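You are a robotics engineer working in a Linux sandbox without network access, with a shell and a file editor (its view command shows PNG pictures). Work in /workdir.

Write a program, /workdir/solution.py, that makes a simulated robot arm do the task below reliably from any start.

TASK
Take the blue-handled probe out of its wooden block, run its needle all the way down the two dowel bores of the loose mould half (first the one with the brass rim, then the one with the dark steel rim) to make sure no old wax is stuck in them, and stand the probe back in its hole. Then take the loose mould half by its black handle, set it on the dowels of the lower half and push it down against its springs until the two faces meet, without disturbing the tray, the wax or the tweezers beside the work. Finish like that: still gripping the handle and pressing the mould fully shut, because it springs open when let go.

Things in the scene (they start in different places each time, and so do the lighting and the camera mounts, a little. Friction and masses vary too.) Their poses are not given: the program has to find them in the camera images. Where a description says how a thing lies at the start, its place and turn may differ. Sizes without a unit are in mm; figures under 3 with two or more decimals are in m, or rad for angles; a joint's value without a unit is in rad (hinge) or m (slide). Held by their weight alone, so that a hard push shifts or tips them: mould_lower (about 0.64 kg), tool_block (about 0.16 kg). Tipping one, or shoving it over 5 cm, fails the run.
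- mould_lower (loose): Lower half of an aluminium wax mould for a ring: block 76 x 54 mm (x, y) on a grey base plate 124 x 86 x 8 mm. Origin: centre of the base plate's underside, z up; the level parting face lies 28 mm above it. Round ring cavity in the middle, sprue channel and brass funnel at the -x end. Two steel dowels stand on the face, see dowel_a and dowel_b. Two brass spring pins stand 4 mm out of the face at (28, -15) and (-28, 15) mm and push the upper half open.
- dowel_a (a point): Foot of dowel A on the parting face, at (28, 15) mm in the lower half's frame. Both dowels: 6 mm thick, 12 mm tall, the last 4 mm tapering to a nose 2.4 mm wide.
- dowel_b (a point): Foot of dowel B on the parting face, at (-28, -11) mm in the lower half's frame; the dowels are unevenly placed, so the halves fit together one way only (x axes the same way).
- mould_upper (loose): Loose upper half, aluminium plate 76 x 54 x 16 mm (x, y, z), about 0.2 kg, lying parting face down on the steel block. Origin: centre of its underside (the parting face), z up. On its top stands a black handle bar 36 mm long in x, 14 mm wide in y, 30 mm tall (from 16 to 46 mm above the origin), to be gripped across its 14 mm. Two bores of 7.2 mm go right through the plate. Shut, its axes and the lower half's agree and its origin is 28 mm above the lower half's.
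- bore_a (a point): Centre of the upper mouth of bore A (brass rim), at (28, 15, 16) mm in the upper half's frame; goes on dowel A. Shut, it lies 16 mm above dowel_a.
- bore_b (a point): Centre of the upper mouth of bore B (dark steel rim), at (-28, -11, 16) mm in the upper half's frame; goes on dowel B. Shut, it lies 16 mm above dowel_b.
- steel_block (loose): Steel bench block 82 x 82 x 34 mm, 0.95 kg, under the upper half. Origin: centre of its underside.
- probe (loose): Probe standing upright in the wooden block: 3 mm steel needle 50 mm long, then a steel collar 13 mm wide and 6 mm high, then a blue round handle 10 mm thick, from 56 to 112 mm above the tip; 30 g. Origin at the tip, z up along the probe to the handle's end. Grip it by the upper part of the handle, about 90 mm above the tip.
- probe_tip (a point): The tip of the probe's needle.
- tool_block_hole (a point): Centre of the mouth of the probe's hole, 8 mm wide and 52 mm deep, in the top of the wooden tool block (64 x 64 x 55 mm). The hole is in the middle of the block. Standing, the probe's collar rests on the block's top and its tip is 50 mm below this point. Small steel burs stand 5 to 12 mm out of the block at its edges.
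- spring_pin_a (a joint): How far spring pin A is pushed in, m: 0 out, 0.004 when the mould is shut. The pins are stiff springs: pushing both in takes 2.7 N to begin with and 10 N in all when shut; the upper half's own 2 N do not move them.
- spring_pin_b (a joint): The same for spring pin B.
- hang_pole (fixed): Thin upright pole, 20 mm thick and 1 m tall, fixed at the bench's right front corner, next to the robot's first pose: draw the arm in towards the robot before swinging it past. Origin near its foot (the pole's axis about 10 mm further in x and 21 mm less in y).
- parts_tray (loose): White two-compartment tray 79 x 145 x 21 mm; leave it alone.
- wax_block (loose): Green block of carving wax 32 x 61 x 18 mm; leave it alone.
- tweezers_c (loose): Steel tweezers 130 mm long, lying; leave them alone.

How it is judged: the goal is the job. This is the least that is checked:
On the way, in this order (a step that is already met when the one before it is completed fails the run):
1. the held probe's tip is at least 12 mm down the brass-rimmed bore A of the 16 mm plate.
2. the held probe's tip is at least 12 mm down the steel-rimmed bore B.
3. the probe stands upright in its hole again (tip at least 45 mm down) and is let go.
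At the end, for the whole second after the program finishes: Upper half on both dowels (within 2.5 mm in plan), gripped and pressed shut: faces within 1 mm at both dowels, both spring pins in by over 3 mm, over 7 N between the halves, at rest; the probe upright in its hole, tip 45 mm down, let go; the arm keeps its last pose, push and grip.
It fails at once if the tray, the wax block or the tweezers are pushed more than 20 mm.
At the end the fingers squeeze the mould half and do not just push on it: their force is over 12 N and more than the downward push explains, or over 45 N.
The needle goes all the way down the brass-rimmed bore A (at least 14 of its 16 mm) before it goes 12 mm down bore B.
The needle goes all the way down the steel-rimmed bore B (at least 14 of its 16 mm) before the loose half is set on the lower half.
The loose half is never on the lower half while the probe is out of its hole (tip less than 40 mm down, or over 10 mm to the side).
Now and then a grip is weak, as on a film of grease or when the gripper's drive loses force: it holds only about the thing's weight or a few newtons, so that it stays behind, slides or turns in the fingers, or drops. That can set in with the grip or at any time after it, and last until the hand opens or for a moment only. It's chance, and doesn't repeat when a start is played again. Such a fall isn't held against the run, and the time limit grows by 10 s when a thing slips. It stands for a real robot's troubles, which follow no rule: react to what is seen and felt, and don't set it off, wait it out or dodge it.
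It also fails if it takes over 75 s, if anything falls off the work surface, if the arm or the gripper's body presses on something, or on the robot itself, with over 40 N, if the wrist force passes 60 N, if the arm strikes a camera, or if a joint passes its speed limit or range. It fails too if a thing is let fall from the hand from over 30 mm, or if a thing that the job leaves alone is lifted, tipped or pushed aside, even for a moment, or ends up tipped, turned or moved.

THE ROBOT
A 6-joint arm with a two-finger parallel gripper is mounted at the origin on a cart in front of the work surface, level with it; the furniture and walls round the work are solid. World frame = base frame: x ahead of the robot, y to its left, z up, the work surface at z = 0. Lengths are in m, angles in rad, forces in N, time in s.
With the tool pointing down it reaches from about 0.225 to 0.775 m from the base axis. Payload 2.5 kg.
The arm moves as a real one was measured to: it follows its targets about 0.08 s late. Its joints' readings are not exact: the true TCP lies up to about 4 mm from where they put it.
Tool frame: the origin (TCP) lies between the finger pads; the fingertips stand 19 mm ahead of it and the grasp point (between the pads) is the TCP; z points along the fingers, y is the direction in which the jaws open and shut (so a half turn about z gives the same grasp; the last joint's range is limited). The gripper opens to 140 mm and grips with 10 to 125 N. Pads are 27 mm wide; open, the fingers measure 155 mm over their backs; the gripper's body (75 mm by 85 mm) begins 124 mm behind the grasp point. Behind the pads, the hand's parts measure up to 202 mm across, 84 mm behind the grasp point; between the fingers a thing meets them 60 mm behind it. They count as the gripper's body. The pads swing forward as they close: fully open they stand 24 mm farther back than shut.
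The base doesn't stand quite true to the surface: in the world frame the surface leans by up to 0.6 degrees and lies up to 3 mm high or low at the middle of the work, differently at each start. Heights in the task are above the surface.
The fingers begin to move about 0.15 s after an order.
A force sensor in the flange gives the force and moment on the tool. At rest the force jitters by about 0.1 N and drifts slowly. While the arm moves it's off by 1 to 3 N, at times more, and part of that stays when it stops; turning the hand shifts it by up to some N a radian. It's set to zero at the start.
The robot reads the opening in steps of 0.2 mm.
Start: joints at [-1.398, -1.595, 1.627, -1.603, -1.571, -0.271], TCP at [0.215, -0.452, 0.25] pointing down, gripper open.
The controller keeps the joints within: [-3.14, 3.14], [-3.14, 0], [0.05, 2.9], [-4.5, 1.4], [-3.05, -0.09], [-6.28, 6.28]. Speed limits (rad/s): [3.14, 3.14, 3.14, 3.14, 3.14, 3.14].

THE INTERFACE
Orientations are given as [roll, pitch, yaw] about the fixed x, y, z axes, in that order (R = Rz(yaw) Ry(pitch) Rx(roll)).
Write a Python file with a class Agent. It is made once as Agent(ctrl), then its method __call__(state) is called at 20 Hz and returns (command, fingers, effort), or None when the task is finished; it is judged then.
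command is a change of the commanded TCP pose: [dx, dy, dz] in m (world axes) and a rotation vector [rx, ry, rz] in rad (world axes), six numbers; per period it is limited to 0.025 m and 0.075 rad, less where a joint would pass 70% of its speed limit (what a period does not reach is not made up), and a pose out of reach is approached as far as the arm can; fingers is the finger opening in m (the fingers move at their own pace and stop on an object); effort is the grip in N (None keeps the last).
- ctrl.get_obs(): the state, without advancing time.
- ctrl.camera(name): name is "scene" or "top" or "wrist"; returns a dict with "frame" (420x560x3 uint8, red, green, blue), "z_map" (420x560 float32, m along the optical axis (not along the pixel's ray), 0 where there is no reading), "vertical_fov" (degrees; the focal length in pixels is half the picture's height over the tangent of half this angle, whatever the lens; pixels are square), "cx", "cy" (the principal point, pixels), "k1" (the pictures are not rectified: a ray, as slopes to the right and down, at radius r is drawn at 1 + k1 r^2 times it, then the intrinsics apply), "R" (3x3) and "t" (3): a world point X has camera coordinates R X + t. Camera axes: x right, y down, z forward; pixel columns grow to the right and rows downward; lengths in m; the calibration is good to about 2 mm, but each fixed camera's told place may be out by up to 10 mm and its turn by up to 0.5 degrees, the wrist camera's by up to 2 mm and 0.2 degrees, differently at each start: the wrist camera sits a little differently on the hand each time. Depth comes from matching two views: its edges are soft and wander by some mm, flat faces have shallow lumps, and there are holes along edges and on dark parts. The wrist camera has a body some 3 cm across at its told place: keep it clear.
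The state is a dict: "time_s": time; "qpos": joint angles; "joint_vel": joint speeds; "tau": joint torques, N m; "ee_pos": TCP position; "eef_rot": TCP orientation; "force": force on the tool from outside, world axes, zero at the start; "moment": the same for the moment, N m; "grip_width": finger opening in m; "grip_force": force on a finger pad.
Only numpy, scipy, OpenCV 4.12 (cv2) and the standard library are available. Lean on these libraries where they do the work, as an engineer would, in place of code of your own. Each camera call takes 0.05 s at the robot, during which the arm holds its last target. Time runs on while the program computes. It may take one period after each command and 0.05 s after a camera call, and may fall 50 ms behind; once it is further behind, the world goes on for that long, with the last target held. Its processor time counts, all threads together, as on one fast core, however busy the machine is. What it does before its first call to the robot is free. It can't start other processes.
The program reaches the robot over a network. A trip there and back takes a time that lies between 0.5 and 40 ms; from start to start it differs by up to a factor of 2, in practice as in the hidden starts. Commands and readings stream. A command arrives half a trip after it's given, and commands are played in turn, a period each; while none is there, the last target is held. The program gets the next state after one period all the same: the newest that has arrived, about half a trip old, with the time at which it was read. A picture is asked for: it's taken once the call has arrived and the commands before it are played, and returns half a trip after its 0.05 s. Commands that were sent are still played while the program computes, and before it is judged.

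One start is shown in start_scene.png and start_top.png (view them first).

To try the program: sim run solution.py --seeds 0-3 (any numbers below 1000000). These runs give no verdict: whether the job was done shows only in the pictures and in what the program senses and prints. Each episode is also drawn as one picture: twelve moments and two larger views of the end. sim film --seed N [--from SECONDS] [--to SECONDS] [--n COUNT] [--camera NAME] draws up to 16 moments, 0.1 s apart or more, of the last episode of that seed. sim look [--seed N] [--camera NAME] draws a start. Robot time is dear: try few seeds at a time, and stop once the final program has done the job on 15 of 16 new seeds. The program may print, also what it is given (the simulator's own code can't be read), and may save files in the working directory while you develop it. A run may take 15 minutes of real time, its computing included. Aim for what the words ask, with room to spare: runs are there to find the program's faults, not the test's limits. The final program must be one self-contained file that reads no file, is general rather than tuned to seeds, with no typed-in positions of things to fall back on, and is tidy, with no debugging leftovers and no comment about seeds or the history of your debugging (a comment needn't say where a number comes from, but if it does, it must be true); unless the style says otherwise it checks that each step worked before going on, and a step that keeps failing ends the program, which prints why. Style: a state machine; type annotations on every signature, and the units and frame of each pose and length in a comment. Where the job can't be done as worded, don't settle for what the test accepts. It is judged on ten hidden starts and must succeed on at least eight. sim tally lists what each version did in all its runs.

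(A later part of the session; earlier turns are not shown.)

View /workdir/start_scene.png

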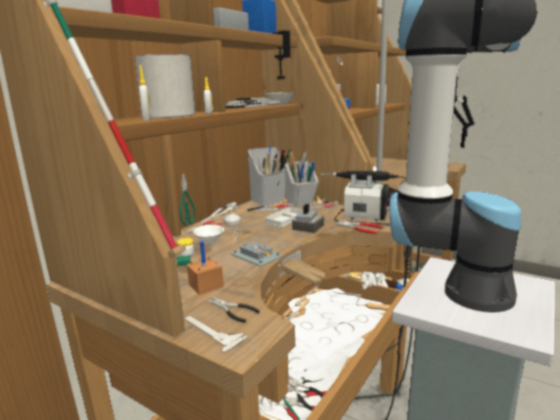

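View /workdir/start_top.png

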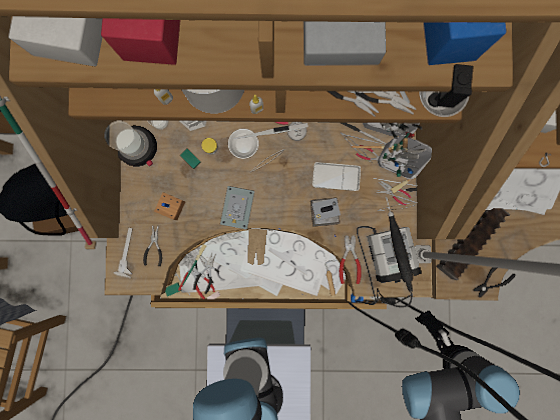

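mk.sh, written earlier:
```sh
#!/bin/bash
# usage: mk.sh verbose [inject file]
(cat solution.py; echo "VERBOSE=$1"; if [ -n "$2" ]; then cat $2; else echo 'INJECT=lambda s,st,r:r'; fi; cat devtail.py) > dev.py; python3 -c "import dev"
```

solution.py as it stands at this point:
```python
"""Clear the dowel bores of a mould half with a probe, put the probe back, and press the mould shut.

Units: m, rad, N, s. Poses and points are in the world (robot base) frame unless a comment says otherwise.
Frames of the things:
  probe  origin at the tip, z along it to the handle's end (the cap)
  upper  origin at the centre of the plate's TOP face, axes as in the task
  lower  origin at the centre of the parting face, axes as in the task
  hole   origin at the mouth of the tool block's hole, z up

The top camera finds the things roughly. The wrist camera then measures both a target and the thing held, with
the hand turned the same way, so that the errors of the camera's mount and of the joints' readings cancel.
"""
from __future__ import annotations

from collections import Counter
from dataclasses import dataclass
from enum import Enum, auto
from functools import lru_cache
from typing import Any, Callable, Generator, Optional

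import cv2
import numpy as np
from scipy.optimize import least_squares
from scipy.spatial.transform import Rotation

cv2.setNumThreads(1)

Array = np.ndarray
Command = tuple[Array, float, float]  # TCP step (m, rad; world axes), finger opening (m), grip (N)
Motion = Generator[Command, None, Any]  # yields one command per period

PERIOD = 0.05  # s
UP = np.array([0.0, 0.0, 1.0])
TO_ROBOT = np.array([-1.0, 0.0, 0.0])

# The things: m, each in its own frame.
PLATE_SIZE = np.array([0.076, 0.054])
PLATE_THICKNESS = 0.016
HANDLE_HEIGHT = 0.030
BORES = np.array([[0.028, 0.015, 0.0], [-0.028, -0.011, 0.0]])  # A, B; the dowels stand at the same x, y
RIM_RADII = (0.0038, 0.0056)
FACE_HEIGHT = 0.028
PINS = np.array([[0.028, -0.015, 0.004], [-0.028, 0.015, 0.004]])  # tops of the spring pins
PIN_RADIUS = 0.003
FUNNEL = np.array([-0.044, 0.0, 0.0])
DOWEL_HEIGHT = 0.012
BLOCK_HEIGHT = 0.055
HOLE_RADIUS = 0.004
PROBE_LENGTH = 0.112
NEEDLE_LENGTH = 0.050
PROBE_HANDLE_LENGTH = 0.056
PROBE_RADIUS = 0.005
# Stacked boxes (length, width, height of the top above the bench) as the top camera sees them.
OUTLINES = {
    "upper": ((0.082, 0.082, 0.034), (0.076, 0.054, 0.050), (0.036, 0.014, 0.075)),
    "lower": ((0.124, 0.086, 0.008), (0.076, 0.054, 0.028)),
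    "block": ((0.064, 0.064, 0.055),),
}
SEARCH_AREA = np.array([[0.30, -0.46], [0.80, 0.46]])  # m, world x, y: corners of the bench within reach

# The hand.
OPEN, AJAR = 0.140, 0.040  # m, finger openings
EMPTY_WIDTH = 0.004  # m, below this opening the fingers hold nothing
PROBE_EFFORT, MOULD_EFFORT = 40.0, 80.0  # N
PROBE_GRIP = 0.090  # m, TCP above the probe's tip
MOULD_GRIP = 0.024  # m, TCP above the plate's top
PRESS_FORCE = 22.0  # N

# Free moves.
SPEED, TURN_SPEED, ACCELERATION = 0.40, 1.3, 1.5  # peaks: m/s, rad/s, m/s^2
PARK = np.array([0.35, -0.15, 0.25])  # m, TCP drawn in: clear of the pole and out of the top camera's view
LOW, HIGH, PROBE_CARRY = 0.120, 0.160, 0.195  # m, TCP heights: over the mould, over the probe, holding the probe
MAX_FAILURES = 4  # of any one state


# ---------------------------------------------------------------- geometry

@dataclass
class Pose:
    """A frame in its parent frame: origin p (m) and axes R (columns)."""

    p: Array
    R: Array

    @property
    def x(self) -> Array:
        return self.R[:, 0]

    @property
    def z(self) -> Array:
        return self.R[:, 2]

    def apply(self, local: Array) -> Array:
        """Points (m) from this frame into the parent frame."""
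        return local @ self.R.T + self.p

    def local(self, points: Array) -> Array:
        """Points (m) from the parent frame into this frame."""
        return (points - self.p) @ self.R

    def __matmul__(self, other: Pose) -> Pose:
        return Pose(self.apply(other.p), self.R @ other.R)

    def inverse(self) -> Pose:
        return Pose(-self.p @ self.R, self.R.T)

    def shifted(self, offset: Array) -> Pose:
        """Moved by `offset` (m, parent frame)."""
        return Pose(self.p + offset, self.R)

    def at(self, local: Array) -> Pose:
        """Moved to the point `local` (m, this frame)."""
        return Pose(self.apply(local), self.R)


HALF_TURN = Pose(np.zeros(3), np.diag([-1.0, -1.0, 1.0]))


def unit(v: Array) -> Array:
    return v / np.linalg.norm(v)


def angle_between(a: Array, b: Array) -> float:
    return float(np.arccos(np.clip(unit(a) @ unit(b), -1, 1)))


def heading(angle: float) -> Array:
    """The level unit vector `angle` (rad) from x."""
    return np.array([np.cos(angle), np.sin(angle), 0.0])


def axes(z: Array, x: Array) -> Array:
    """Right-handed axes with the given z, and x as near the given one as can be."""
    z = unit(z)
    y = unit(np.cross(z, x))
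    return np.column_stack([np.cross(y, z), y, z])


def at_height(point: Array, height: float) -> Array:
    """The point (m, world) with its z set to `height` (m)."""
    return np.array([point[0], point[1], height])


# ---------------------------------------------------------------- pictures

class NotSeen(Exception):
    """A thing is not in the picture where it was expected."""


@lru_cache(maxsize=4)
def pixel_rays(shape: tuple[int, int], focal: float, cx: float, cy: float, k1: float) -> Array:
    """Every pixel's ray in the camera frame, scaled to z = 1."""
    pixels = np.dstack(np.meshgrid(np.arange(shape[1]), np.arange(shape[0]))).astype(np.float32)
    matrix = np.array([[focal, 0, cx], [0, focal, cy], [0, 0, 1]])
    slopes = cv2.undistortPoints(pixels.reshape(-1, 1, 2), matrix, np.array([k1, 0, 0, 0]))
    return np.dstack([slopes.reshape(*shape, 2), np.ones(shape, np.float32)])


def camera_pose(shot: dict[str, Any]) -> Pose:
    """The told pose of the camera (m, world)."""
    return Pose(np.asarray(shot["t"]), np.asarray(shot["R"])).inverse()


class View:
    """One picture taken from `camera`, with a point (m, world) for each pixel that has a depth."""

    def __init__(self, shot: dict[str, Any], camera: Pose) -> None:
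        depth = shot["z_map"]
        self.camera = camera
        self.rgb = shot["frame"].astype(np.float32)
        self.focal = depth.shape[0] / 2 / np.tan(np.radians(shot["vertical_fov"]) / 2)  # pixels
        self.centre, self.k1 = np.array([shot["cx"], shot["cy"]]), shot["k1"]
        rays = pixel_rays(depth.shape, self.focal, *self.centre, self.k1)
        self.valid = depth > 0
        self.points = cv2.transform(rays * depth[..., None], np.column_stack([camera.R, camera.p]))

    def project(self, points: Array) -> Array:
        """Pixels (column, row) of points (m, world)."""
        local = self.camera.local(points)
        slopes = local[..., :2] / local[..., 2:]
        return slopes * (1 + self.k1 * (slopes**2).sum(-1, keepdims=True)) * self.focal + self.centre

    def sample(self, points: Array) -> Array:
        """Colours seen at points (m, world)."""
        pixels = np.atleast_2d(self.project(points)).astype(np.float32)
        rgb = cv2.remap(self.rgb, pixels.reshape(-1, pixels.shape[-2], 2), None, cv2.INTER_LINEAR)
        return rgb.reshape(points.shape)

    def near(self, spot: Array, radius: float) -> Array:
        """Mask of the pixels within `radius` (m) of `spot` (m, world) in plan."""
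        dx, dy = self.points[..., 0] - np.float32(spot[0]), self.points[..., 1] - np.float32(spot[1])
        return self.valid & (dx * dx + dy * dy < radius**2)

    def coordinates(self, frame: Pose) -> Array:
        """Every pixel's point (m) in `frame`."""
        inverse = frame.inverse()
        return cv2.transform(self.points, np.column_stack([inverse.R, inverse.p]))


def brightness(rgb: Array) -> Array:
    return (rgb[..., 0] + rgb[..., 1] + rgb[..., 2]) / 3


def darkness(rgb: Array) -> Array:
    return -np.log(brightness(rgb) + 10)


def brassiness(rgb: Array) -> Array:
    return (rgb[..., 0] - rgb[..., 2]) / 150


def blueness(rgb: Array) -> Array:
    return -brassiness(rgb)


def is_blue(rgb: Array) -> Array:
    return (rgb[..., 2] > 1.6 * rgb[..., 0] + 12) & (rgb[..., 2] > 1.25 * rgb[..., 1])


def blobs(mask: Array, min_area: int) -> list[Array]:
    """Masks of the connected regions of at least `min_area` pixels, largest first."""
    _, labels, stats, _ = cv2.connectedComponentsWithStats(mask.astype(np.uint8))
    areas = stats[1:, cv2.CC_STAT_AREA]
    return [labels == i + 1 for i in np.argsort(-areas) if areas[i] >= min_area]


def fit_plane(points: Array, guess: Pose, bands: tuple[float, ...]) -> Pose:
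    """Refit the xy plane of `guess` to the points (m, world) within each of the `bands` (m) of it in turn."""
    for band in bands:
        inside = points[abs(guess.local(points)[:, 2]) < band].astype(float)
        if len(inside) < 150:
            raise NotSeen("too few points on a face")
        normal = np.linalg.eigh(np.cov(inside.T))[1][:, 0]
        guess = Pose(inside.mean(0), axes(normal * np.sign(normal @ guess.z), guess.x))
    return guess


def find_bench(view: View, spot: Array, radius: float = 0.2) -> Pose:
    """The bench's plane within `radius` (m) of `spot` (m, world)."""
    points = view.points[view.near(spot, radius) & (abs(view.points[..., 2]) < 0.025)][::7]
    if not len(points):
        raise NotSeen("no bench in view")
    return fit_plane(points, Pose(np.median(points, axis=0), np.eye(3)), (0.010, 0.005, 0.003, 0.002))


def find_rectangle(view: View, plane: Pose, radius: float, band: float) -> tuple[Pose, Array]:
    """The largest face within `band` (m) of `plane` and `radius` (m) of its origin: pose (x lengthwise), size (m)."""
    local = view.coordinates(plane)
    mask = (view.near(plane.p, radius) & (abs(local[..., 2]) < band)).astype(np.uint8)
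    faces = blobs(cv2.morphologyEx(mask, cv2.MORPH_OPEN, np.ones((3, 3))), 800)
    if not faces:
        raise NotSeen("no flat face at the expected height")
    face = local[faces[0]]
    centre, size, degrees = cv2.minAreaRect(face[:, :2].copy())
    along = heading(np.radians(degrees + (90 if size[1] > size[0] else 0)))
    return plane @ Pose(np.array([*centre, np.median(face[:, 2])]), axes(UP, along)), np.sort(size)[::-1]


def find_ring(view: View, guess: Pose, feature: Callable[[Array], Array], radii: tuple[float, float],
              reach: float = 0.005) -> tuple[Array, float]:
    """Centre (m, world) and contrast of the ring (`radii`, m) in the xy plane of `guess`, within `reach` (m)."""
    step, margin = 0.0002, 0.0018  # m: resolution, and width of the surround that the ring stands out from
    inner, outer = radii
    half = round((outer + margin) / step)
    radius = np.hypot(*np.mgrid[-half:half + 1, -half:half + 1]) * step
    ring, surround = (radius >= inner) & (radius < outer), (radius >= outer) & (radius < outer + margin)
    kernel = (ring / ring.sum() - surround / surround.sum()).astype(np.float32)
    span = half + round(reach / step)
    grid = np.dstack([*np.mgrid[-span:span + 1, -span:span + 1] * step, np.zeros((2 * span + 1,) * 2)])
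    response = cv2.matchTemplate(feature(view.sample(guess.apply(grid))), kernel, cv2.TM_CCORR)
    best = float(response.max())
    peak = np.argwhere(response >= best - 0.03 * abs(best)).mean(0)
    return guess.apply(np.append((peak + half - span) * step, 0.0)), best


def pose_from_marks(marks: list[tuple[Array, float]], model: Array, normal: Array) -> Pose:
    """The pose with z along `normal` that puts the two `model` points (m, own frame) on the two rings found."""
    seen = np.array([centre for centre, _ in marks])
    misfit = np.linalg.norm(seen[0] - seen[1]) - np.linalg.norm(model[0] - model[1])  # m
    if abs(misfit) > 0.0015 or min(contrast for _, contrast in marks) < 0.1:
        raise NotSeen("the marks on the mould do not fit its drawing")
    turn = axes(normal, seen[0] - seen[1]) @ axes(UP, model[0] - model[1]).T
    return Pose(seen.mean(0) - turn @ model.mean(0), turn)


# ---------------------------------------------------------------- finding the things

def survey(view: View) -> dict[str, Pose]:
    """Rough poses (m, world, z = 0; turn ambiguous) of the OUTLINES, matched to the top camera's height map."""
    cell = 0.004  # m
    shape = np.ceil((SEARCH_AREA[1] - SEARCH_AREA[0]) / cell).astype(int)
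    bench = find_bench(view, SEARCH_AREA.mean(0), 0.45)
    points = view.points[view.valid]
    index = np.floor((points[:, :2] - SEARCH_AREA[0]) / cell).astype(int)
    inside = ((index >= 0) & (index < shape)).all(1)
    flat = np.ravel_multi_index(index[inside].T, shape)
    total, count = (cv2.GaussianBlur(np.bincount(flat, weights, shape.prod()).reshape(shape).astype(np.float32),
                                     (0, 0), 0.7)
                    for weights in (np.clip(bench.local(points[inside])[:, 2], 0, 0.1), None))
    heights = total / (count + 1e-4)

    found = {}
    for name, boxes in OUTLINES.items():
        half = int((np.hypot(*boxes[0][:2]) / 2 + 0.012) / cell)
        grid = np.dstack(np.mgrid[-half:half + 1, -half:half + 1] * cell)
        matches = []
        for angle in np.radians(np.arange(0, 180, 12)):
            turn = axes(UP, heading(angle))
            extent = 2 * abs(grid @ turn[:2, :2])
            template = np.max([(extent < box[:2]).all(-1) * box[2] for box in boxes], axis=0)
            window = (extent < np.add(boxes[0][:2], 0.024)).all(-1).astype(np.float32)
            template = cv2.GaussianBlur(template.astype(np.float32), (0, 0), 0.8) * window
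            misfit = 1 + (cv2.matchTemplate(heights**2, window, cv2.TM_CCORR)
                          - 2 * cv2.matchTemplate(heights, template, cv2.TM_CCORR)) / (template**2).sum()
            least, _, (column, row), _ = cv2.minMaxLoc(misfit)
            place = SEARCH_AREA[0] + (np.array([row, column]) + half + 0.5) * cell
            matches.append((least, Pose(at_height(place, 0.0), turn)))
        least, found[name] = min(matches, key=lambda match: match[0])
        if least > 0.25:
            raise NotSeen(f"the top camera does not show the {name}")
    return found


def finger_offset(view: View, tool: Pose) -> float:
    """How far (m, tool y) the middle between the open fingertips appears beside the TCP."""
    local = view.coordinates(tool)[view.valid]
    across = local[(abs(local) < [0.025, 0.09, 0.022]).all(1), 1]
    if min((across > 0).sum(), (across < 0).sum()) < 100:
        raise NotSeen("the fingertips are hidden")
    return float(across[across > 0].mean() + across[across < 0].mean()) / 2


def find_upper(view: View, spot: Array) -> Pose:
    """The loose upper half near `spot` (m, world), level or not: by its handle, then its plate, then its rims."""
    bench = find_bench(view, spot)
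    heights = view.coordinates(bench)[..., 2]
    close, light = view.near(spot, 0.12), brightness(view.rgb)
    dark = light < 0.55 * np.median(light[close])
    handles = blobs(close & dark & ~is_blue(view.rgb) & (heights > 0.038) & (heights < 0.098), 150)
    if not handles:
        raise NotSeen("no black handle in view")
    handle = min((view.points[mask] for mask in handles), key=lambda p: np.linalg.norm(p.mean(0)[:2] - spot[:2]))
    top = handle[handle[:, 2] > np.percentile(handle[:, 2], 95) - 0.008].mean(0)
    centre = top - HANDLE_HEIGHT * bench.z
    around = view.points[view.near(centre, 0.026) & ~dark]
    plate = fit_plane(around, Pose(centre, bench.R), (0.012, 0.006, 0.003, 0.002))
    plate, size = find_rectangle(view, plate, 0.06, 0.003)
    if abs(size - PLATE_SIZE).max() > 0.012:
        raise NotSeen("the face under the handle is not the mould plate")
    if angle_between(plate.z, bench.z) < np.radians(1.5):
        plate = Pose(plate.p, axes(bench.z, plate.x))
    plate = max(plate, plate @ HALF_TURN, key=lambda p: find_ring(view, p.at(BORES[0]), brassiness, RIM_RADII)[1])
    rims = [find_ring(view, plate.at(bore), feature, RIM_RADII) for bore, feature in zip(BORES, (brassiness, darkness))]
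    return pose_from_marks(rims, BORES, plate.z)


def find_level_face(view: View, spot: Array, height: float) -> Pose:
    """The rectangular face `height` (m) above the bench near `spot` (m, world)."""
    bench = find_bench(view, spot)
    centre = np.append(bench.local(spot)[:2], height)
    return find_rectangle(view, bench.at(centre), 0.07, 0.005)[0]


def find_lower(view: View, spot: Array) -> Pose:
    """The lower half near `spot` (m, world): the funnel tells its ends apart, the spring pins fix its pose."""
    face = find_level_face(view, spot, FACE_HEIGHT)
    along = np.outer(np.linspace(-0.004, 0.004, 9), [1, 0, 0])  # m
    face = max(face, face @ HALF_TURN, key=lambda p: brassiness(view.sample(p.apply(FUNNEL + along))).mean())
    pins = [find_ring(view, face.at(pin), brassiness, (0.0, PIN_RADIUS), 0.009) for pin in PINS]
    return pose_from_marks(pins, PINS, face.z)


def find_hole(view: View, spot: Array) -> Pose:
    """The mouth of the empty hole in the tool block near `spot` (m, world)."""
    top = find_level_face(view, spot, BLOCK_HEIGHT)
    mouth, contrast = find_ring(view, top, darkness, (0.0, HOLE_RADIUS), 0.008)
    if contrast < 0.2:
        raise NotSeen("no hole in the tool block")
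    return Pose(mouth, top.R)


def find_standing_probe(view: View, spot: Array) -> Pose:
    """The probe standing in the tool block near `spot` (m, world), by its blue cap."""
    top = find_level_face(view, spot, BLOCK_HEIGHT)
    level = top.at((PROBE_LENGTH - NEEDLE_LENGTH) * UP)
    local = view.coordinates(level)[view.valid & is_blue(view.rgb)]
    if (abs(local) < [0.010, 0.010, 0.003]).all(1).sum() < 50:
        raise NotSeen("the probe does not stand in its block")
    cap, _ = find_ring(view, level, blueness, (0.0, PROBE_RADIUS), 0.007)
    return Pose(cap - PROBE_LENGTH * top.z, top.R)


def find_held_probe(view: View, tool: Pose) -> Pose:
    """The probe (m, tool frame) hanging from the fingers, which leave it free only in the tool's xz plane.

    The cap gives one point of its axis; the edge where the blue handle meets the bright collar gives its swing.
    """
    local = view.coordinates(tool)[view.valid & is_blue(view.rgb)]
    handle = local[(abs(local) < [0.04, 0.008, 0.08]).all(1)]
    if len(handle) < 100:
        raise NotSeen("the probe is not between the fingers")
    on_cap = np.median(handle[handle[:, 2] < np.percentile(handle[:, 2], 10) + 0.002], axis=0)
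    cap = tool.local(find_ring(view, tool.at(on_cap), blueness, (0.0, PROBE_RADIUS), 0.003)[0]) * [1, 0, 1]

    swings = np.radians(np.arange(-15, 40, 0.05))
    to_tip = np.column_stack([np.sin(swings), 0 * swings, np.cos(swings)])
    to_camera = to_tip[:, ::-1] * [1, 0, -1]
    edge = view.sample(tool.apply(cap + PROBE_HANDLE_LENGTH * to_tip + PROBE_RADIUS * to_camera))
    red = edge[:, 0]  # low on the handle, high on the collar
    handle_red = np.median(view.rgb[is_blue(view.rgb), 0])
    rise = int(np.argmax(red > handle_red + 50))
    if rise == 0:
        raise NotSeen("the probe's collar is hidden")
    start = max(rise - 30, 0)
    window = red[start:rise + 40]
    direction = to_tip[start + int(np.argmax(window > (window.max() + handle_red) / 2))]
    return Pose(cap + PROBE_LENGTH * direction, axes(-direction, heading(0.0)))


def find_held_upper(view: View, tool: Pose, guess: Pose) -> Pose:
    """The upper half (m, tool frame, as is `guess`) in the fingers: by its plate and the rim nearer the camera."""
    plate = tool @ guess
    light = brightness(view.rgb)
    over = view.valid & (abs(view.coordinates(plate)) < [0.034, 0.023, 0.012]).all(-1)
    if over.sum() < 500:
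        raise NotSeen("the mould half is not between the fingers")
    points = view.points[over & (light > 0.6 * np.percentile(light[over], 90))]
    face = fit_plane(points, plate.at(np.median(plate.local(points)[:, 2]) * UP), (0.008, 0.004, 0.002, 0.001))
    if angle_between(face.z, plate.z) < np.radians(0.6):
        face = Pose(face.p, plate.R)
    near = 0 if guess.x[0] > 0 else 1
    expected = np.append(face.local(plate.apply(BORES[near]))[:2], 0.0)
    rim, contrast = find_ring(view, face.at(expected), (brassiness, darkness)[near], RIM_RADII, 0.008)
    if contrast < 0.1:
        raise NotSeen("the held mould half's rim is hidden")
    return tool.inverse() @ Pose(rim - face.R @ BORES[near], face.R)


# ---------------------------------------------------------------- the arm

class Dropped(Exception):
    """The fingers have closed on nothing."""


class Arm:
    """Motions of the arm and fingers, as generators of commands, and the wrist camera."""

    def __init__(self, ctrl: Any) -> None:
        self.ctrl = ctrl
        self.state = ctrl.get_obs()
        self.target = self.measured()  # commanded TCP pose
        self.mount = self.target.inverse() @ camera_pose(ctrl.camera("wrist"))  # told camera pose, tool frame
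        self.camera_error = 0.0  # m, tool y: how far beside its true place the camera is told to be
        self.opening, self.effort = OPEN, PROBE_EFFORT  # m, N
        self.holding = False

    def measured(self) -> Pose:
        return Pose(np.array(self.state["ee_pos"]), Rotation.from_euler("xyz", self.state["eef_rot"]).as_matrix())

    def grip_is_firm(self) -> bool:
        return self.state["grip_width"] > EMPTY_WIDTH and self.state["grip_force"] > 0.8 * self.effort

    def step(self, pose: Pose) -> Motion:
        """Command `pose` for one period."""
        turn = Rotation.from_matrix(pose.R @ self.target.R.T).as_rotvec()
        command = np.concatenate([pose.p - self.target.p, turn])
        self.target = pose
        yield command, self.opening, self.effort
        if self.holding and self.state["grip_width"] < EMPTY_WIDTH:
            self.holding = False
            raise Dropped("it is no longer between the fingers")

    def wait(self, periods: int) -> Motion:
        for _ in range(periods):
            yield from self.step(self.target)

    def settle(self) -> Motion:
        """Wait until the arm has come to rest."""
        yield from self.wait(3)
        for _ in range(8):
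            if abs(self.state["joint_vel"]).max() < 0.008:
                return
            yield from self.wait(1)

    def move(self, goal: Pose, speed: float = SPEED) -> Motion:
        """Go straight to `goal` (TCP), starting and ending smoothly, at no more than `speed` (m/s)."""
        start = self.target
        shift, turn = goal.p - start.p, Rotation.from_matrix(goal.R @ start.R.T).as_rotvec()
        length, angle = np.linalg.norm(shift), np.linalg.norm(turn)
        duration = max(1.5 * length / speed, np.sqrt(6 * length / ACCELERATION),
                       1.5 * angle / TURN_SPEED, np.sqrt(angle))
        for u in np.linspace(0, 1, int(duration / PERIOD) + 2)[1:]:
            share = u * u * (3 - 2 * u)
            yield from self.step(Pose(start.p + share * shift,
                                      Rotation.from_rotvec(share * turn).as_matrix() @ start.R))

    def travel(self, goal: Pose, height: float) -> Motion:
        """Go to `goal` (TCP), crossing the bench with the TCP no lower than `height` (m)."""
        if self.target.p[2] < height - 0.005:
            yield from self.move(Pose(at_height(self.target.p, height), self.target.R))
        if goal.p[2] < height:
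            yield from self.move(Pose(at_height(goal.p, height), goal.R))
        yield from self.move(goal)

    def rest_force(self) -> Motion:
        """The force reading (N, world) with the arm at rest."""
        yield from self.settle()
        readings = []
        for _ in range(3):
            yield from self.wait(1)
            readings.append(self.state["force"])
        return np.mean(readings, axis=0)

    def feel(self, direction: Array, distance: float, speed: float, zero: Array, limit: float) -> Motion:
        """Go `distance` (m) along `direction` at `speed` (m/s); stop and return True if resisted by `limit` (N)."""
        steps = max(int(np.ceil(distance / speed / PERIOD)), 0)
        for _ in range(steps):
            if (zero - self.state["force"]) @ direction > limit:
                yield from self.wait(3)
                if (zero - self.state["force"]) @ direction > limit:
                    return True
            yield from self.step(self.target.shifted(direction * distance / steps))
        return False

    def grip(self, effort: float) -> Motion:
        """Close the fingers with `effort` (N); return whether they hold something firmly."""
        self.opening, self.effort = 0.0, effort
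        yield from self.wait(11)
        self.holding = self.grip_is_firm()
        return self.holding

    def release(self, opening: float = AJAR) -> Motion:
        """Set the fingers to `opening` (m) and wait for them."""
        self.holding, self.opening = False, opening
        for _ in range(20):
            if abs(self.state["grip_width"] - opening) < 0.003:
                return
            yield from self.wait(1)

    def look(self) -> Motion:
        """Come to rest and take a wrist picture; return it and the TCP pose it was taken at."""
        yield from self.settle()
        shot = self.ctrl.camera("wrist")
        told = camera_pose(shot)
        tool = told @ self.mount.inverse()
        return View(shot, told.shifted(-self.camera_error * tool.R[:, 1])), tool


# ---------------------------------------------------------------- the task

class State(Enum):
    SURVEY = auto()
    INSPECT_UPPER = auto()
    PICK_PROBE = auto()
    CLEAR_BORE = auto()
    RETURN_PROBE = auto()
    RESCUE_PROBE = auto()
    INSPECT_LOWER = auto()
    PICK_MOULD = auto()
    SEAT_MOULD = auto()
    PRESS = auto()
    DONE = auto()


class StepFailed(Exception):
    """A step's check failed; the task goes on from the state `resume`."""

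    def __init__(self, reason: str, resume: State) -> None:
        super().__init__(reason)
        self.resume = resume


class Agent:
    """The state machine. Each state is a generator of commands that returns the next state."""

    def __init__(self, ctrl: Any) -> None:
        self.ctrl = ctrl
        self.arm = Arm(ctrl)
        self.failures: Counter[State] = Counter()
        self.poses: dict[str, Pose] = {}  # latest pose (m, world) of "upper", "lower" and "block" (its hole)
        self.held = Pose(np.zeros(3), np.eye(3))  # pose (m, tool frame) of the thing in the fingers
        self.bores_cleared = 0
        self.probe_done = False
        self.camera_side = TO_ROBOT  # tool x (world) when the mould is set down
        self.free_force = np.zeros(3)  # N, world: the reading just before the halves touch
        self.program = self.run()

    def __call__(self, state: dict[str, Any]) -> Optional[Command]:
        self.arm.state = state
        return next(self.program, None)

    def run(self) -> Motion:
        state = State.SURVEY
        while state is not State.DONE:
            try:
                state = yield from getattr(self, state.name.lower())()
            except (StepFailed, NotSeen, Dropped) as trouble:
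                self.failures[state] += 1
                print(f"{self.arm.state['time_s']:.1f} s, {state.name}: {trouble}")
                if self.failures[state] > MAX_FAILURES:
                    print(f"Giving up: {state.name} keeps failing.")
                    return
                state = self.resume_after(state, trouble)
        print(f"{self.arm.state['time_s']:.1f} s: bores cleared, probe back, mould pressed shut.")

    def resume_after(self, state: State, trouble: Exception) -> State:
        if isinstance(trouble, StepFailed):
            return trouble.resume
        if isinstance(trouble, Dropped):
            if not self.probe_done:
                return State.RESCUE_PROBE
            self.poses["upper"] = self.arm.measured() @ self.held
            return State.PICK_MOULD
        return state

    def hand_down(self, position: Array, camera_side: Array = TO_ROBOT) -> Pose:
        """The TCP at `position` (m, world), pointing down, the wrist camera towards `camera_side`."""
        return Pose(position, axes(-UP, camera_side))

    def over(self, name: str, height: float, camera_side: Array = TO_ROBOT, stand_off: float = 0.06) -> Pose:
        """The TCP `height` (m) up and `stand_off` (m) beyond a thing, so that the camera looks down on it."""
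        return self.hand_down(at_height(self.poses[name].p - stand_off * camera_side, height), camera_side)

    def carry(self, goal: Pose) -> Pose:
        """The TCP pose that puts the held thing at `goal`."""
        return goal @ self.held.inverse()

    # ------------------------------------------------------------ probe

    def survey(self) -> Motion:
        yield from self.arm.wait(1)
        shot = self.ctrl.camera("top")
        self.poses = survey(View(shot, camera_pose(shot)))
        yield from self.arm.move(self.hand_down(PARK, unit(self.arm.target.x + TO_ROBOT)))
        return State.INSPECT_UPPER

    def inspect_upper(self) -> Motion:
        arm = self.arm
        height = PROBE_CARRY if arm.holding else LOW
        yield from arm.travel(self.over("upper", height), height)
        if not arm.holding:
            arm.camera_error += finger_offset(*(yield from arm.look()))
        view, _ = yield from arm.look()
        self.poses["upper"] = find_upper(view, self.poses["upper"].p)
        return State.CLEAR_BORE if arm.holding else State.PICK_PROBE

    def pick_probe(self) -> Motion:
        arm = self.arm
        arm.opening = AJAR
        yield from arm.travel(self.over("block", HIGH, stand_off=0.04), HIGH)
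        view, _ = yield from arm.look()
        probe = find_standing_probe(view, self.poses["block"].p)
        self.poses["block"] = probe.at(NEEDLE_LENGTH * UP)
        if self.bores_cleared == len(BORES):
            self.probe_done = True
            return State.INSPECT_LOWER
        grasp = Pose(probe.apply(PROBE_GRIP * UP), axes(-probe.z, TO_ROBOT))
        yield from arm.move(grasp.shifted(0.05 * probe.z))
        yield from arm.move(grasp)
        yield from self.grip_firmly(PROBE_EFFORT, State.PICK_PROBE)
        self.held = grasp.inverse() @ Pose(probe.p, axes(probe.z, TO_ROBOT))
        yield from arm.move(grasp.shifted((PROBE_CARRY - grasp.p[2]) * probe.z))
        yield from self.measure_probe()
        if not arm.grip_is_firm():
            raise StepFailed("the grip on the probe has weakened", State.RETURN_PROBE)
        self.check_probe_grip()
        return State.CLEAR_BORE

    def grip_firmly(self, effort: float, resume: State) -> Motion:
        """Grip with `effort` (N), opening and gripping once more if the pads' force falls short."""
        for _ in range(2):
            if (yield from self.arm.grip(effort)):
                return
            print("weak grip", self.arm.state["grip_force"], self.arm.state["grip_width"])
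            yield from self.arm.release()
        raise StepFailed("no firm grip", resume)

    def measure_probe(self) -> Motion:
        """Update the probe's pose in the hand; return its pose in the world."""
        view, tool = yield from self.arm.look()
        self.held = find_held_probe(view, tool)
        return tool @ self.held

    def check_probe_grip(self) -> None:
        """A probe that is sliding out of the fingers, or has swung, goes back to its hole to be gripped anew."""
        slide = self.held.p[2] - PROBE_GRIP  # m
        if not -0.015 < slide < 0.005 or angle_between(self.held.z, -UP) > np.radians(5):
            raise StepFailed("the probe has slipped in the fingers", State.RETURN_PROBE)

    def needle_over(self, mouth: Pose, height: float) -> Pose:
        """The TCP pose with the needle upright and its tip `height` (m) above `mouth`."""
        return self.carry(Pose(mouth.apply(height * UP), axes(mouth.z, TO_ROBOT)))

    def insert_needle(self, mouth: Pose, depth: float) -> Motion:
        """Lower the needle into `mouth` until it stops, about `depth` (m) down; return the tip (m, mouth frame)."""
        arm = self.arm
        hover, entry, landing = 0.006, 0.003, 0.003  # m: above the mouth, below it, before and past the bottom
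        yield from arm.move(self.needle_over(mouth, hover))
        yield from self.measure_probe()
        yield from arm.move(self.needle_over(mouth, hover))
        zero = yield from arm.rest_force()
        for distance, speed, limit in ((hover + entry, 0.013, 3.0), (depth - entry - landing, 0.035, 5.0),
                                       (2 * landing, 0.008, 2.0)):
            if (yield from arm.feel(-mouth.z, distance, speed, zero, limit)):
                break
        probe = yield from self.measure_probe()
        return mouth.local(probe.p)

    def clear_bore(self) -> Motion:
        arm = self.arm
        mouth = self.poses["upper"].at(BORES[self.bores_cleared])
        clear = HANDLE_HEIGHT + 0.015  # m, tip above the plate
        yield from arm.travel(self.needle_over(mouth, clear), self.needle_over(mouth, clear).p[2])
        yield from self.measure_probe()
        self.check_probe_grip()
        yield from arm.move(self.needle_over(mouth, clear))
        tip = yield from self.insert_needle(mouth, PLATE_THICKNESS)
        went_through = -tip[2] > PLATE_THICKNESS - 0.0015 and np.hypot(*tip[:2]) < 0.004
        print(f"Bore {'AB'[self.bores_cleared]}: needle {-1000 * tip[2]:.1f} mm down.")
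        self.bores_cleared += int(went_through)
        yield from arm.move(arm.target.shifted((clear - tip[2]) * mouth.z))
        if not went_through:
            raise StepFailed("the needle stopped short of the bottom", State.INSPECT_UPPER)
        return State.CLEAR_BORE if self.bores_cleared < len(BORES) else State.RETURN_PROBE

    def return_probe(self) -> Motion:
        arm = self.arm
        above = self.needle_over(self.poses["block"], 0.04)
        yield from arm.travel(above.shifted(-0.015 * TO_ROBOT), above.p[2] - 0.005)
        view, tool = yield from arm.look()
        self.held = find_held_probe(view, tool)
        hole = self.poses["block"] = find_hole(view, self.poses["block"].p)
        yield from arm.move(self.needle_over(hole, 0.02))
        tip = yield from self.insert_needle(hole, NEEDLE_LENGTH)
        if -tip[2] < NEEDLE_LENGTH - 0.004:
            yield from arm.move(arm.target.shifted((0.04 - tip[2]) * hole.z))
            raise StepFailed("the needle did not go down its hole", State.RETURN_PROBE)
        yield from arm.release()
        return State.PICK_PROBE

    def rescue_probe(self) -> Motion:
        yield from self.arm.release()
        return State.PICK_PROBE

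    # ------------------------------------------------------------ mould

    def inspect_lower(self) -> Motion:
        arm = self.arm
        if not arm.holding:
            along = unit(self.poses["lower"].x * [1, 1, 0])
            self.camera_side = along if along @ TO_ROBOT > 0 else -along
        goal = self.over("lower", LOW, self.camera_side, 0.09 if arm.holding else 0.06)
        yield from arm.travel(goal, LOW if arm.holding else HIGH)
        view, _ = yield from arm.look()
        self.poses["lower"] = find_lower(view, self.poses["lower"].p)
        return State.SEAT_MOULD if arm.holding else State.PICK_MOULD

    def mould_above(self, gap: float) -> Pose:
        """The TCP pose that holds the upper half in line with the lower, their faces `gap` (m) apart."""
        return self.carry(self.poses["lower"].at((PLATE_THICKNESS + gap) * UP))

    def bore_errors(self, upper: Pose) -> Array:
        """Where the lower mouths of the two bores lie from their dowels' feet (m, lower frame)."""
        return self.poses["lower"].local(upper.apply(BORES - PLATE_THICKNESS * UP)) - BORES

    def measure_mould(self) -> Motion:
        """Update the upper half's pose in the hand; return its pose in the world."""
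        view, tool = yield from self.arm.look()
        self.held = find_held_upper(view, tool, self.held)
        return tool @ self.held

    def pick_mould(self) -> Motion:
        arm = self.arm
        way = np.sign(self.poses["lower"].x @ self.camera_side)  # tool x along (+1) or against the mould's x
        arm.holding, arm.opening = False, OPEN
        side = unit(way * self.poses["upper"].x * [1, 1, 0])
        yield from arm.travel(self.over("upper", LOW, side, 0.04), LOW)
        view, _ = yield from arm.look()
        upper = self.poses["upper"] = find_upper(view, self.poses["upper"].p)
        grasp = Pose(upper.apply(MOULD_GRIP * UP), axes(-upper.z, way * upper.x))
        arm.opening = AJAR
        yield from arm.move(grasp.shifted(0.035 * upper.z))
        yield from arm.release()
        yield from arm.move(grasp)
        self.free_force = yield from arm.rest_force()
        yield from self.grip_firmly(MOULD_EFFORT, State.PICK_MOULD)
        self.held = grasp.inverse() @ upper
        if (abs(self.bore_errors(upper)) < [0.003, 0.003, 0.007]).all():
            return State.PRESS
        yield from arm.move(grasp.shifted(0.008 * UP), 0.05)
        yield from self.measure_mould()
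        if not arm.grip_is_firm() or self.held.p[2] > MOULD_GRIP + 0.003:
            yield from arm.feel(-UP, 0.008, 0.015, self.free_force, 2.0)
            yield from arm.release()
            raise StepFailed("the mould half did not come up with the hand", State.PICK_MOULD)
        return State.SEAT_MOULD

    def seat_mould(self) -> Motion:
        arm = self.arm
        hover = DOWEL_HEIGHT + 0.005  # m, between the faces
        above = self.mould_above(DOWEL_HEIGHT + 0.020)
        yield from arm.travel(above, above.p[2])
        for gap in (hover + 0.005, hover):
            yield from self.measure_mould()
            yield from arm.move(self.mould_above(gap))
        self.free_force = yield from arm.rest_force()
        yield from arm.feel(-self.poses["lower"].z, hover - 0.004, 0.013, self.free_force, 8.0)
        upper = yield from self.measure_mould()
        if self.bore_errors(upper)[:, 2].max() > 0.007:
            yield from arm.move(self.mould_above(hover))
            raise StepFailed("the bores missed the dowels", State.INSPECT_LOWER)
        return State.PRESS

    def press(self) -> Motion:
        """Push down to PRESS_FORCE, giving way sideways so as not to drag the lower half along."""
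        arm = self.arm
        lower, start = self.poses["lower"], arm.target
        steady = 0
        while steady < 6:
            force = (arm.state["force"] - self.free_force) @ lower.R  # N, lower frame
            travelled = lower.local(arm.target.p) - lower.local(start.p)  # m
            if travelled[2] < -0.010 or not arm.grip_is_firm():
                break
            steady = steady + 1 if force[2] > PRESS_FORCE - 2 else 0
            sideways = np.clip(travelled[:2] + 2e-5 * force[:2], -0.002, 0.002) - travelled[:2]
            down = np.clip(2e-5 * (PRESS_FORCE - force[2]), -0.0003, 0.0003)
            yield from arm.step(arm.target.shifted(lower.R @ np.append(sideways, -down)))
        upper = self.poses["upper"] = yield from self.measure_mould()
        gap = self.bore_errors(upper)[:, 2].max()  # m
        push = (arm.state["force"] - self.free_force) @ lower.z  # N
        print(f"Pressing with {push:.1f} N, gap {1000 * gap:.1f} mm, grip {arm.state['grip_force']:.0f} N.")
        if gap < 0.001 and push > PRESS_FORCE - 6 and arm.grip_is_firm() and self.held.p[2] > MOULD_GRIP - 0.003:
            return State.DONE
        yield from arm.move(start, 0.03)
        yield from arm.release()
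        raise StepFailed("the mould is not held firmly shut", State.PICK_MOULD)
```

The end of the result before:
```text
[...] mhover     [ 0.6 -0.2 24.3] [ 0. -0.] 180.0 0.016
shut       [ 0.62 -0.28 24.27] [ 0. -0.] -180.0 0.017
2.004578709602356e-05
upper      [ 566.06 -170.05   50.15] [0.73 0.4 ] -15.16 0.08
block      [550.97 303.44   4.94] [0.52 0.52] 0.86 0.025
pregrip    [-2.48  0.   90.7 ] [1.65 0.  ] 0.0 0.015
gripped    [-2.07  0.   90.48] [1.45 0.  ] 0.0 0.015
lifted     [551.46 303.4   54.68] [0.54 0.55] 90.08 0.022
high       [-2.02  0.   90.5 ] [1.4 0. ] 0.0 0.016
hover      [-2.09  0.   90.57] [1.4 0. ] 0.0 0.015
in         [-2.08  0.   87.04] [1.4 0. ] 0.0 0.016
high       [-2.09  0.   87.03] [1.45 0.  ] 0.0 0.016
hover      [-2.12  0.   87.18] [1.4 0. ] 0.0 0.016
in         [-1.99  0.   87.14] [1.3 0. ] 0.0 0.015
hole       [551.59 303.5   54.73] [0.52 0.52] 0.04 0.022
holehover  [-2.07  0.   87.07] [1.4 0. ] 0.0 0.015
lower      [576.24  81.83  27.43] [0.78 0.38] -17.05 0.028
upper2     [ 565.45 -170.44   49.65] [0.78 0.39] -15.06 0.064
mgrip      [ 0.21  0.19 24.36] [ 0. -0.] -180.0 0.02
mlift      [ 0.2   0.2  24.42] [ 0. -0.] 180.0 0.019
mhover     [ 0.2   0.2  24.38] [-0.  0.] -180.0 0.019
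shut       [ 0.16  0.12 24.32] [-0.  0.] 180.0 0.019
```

```bash
cd /workdir; python3 - <<'E'
s=open('solution.py').read()
s=s.replace("PROBE_RADIUS = 0.005\n","PROBE_RADIUS = 0.005\nCOLLAR_EDGE = 0.0042  # radius at which the blue seems to end on the collar, from pictures of an upright probe\n")
s=s.replace("PROBE_RADIUS * to_camera","COLLAR_EDGE * to_camera")
open('solution.py','w').write(s)
E
./mk.sh 0 && sim run dev.py --seeds 1-8
```

```text
seed 1: ran (37.7 s, 0.08 s of it while the program computed)
  peaks (forces smoothed over 0.04 s; joint_speed as a share of its limit): {'wrist_N': 19.21, 'joint_speed': 0.63}
  printed:
    Bore A: needle 17.0 mm down.
    Bore B: needle 17.6 mm down.
    Pressing with 21.0 N, gap -0.2 mm, grip 81 N.
    36.3 s: bores cleared, probe back, mould pressed shut.
     survey@0.1 inspect_upper@1.5 pick_probe@3.1 clear_bore@7.9 clear_bore@13.5 return_probe@17.9 pick_probe@24.3 inspect_lower@25.4 pick_mould@27.0 seat_mould@30.6 press@34.5
    d/run_82_26519.pkl
seed 2: ran (37.45 s, 0.06 s of it while the program computed)
  peaks (forces smoothed over 0.04 s; joint_speed as a share of its limit): {'wrist_N': 19.76, 'joint_speed': 0.63}
  printed:
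    Bore A: needle 17.3 mm down.
    Bore B: needle 17.0 mm down.
    Pressing with 21.0 N, gap -0.1 mm, grip 81 N.
    36.1 s: bores cleared, probe back, mould pressed shut.
     survey@0.1 inspect_upper@1.5 pick_probe@3.5 clear_bore@7.5 clear_bore@12.4 return_probe@16.7 pick_probe@22.2 inspect_lower@23.3 pick_mould@25.5 seat_mould@29.7 press@34.2
    d/run_-122_26515.pkl
seed 3: ran (38.99 s, 0.16 s of it while the program computed)
  peaks (forces smoothed over 0.04 s; joint_speed as a share of its limit): {'wrist_N': 18.89, 'joint_speed': 0.63}
  printed:
    Bore A: needle 16.9 mm down.
    Bore B: needle 16.9 mm down.
    Pressing with 21.2 N, gap -0.0 mm, grip 82 N.
    37.6 s: bores cleared, probe back, mould pressed shut.
     survey@0.1 inspect_upper@1.5 pick_probe@3.5 clear_bore@7.9 clear_bore@13.0 return_probe@17.2 pick_probe@23.3 inspect_lower@24.4 pick_mould@26.1 seat_mould@30.8 press@35.8
    d/run_64_26514.pkl
seed 4: ran (37.82 s, 0.07 s of it while the program computed)
  peaks (forces smoothed over 0.04 s; joint_speed as a share of its limit): {'wrist_N': 19.64, 'joint_speed': 0.63}
  printed:
        grip pick_probe 7.19 3.1759650260210037 0.00989
        grip pick_probe 7.34 43.3175440505147 0.00782
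    Bore A: needle 17.0 mm down.
    Bore B: needle 17.1 mm down.
    Pressing with 20.7 N, gap -0.2 mm, grip 81 N.
    36.5 s: bores cleared, probe back, mould pressed shut.
     survey@0.1 inspect_upper@1.5 pick_probe@3.4 clear_bore@7.6 clear_bore@12.5 return_probe@16.7 pick_probe@22.7 inspect_lower@23.8 pick_mould@26.1 seat_mould@30.2 press@34.5
    d/run_-100_26521.pkl
seed 5: ran (36.37 s)
  peaks (forces smoothed over 0.04 s; joint_speed as a share of its limit): {'wrist_N': 18.73, 'joint_speed': 0.63}
  printed:
    Bore A: needle 16.7 mm down.
    Bore B: needle 17.0 mm down.
    Pressing with 20.6 N, gap -0.3 mm, grip 81 N.
    35.0 s: bores cleared, probe back, mould pressed shut.
     survey@0.1 inspect_upper@1.4 pick_probe@3.5 clear_bore@7.5 clear_bore@12.2 return_probe@16.4 pick_probe@22.1 inspect_lower@23.2 pick_mould@25.7 seat_mould@29.4 press@33.1
    d/run_-131_26592.pkl
seed 6: ran (39.11 s)
  peaks (forces smoothed over 0.04 s; joint_speed as a share of its limit): {'wrist_N': 19.82, 'joint_speed': 0.63}
  printed:
    Bore A: needle 16.6 mm down.
    Bore B: needle 15.8 mm down.
    Pressing with 20.9 N, gap -0.2 mm, grip 81 N.
    37.8 s: bores cleared, probe back, mould pressed shut.
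     survey@0.1 inspect_upper@1.4 pick_probe@3.3 clear_bore@7.1 clear_bore@11.8 return_probe@15.9 pick_probe@21.1 inspect_lower@22.2 pick_mould@24.4 seat_mould@30.0 press@35.8
    d/run_-205_26599.pkl
seed 7: ran (37.94 s, 0.09 s of it while the program computed)
  peaks (forces smoothed over 0.04 s; joint_speed as a share of its limit): {'wrist_N': 20.08, 'joint_speed': 0.63}
  printed:
    Bore A: needle 16.9 mm down.
    Bore B: needle 16.9 mm down.
    Pressing with 20.9 N, gap -0.1 mm, grip 81 N.
    36.6 s: bores cleared, probe back, mould pressed shut.
     survey@0.1 inspect_upper@1.5 pick_probe@3.1 clear_bore@7.7 clear_bore@13.1 return_probe@17.3 pick_probe@23.3 inspect_lower@24.4 pick_mould@26.1 seat_mould@30.3 press@34.7
    d/run_53_26593.pkl
seed 8: stopped at 2.98 s: the arm or the gripper's body pressed on something with over 40 N (gripper body/arm wrist3 on hutch_a_c3) (2.98 s, 0.09 s of it while the program computed)
  peaks (forces smoothed over 0.04 s; joint_speed as a share of its limit): {'wrist_N': 50.88, 'joint_speed': 0.63}
seed 1 drawn, picture: /workdir/pics/film_18_1.png
seed 2 drawn, picture: /workdir/pics/film_18_2.png
seed 3 drawn, picture: /workdir/pics/film_18_3.png
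seed 4 drawn, picture: /workdir/pics/film_18_4.png
seed 5 drawn, picture: /workdir/pics/film_18_5.png
seed 6 drawn, picture: /workdir/pics/film_18_6.png
seed 7 drawn, picture: /workdir/pics/film_18_7.png
seed 8 drawn, picture: /workdir/pics/film_18_8.png
8 run
```

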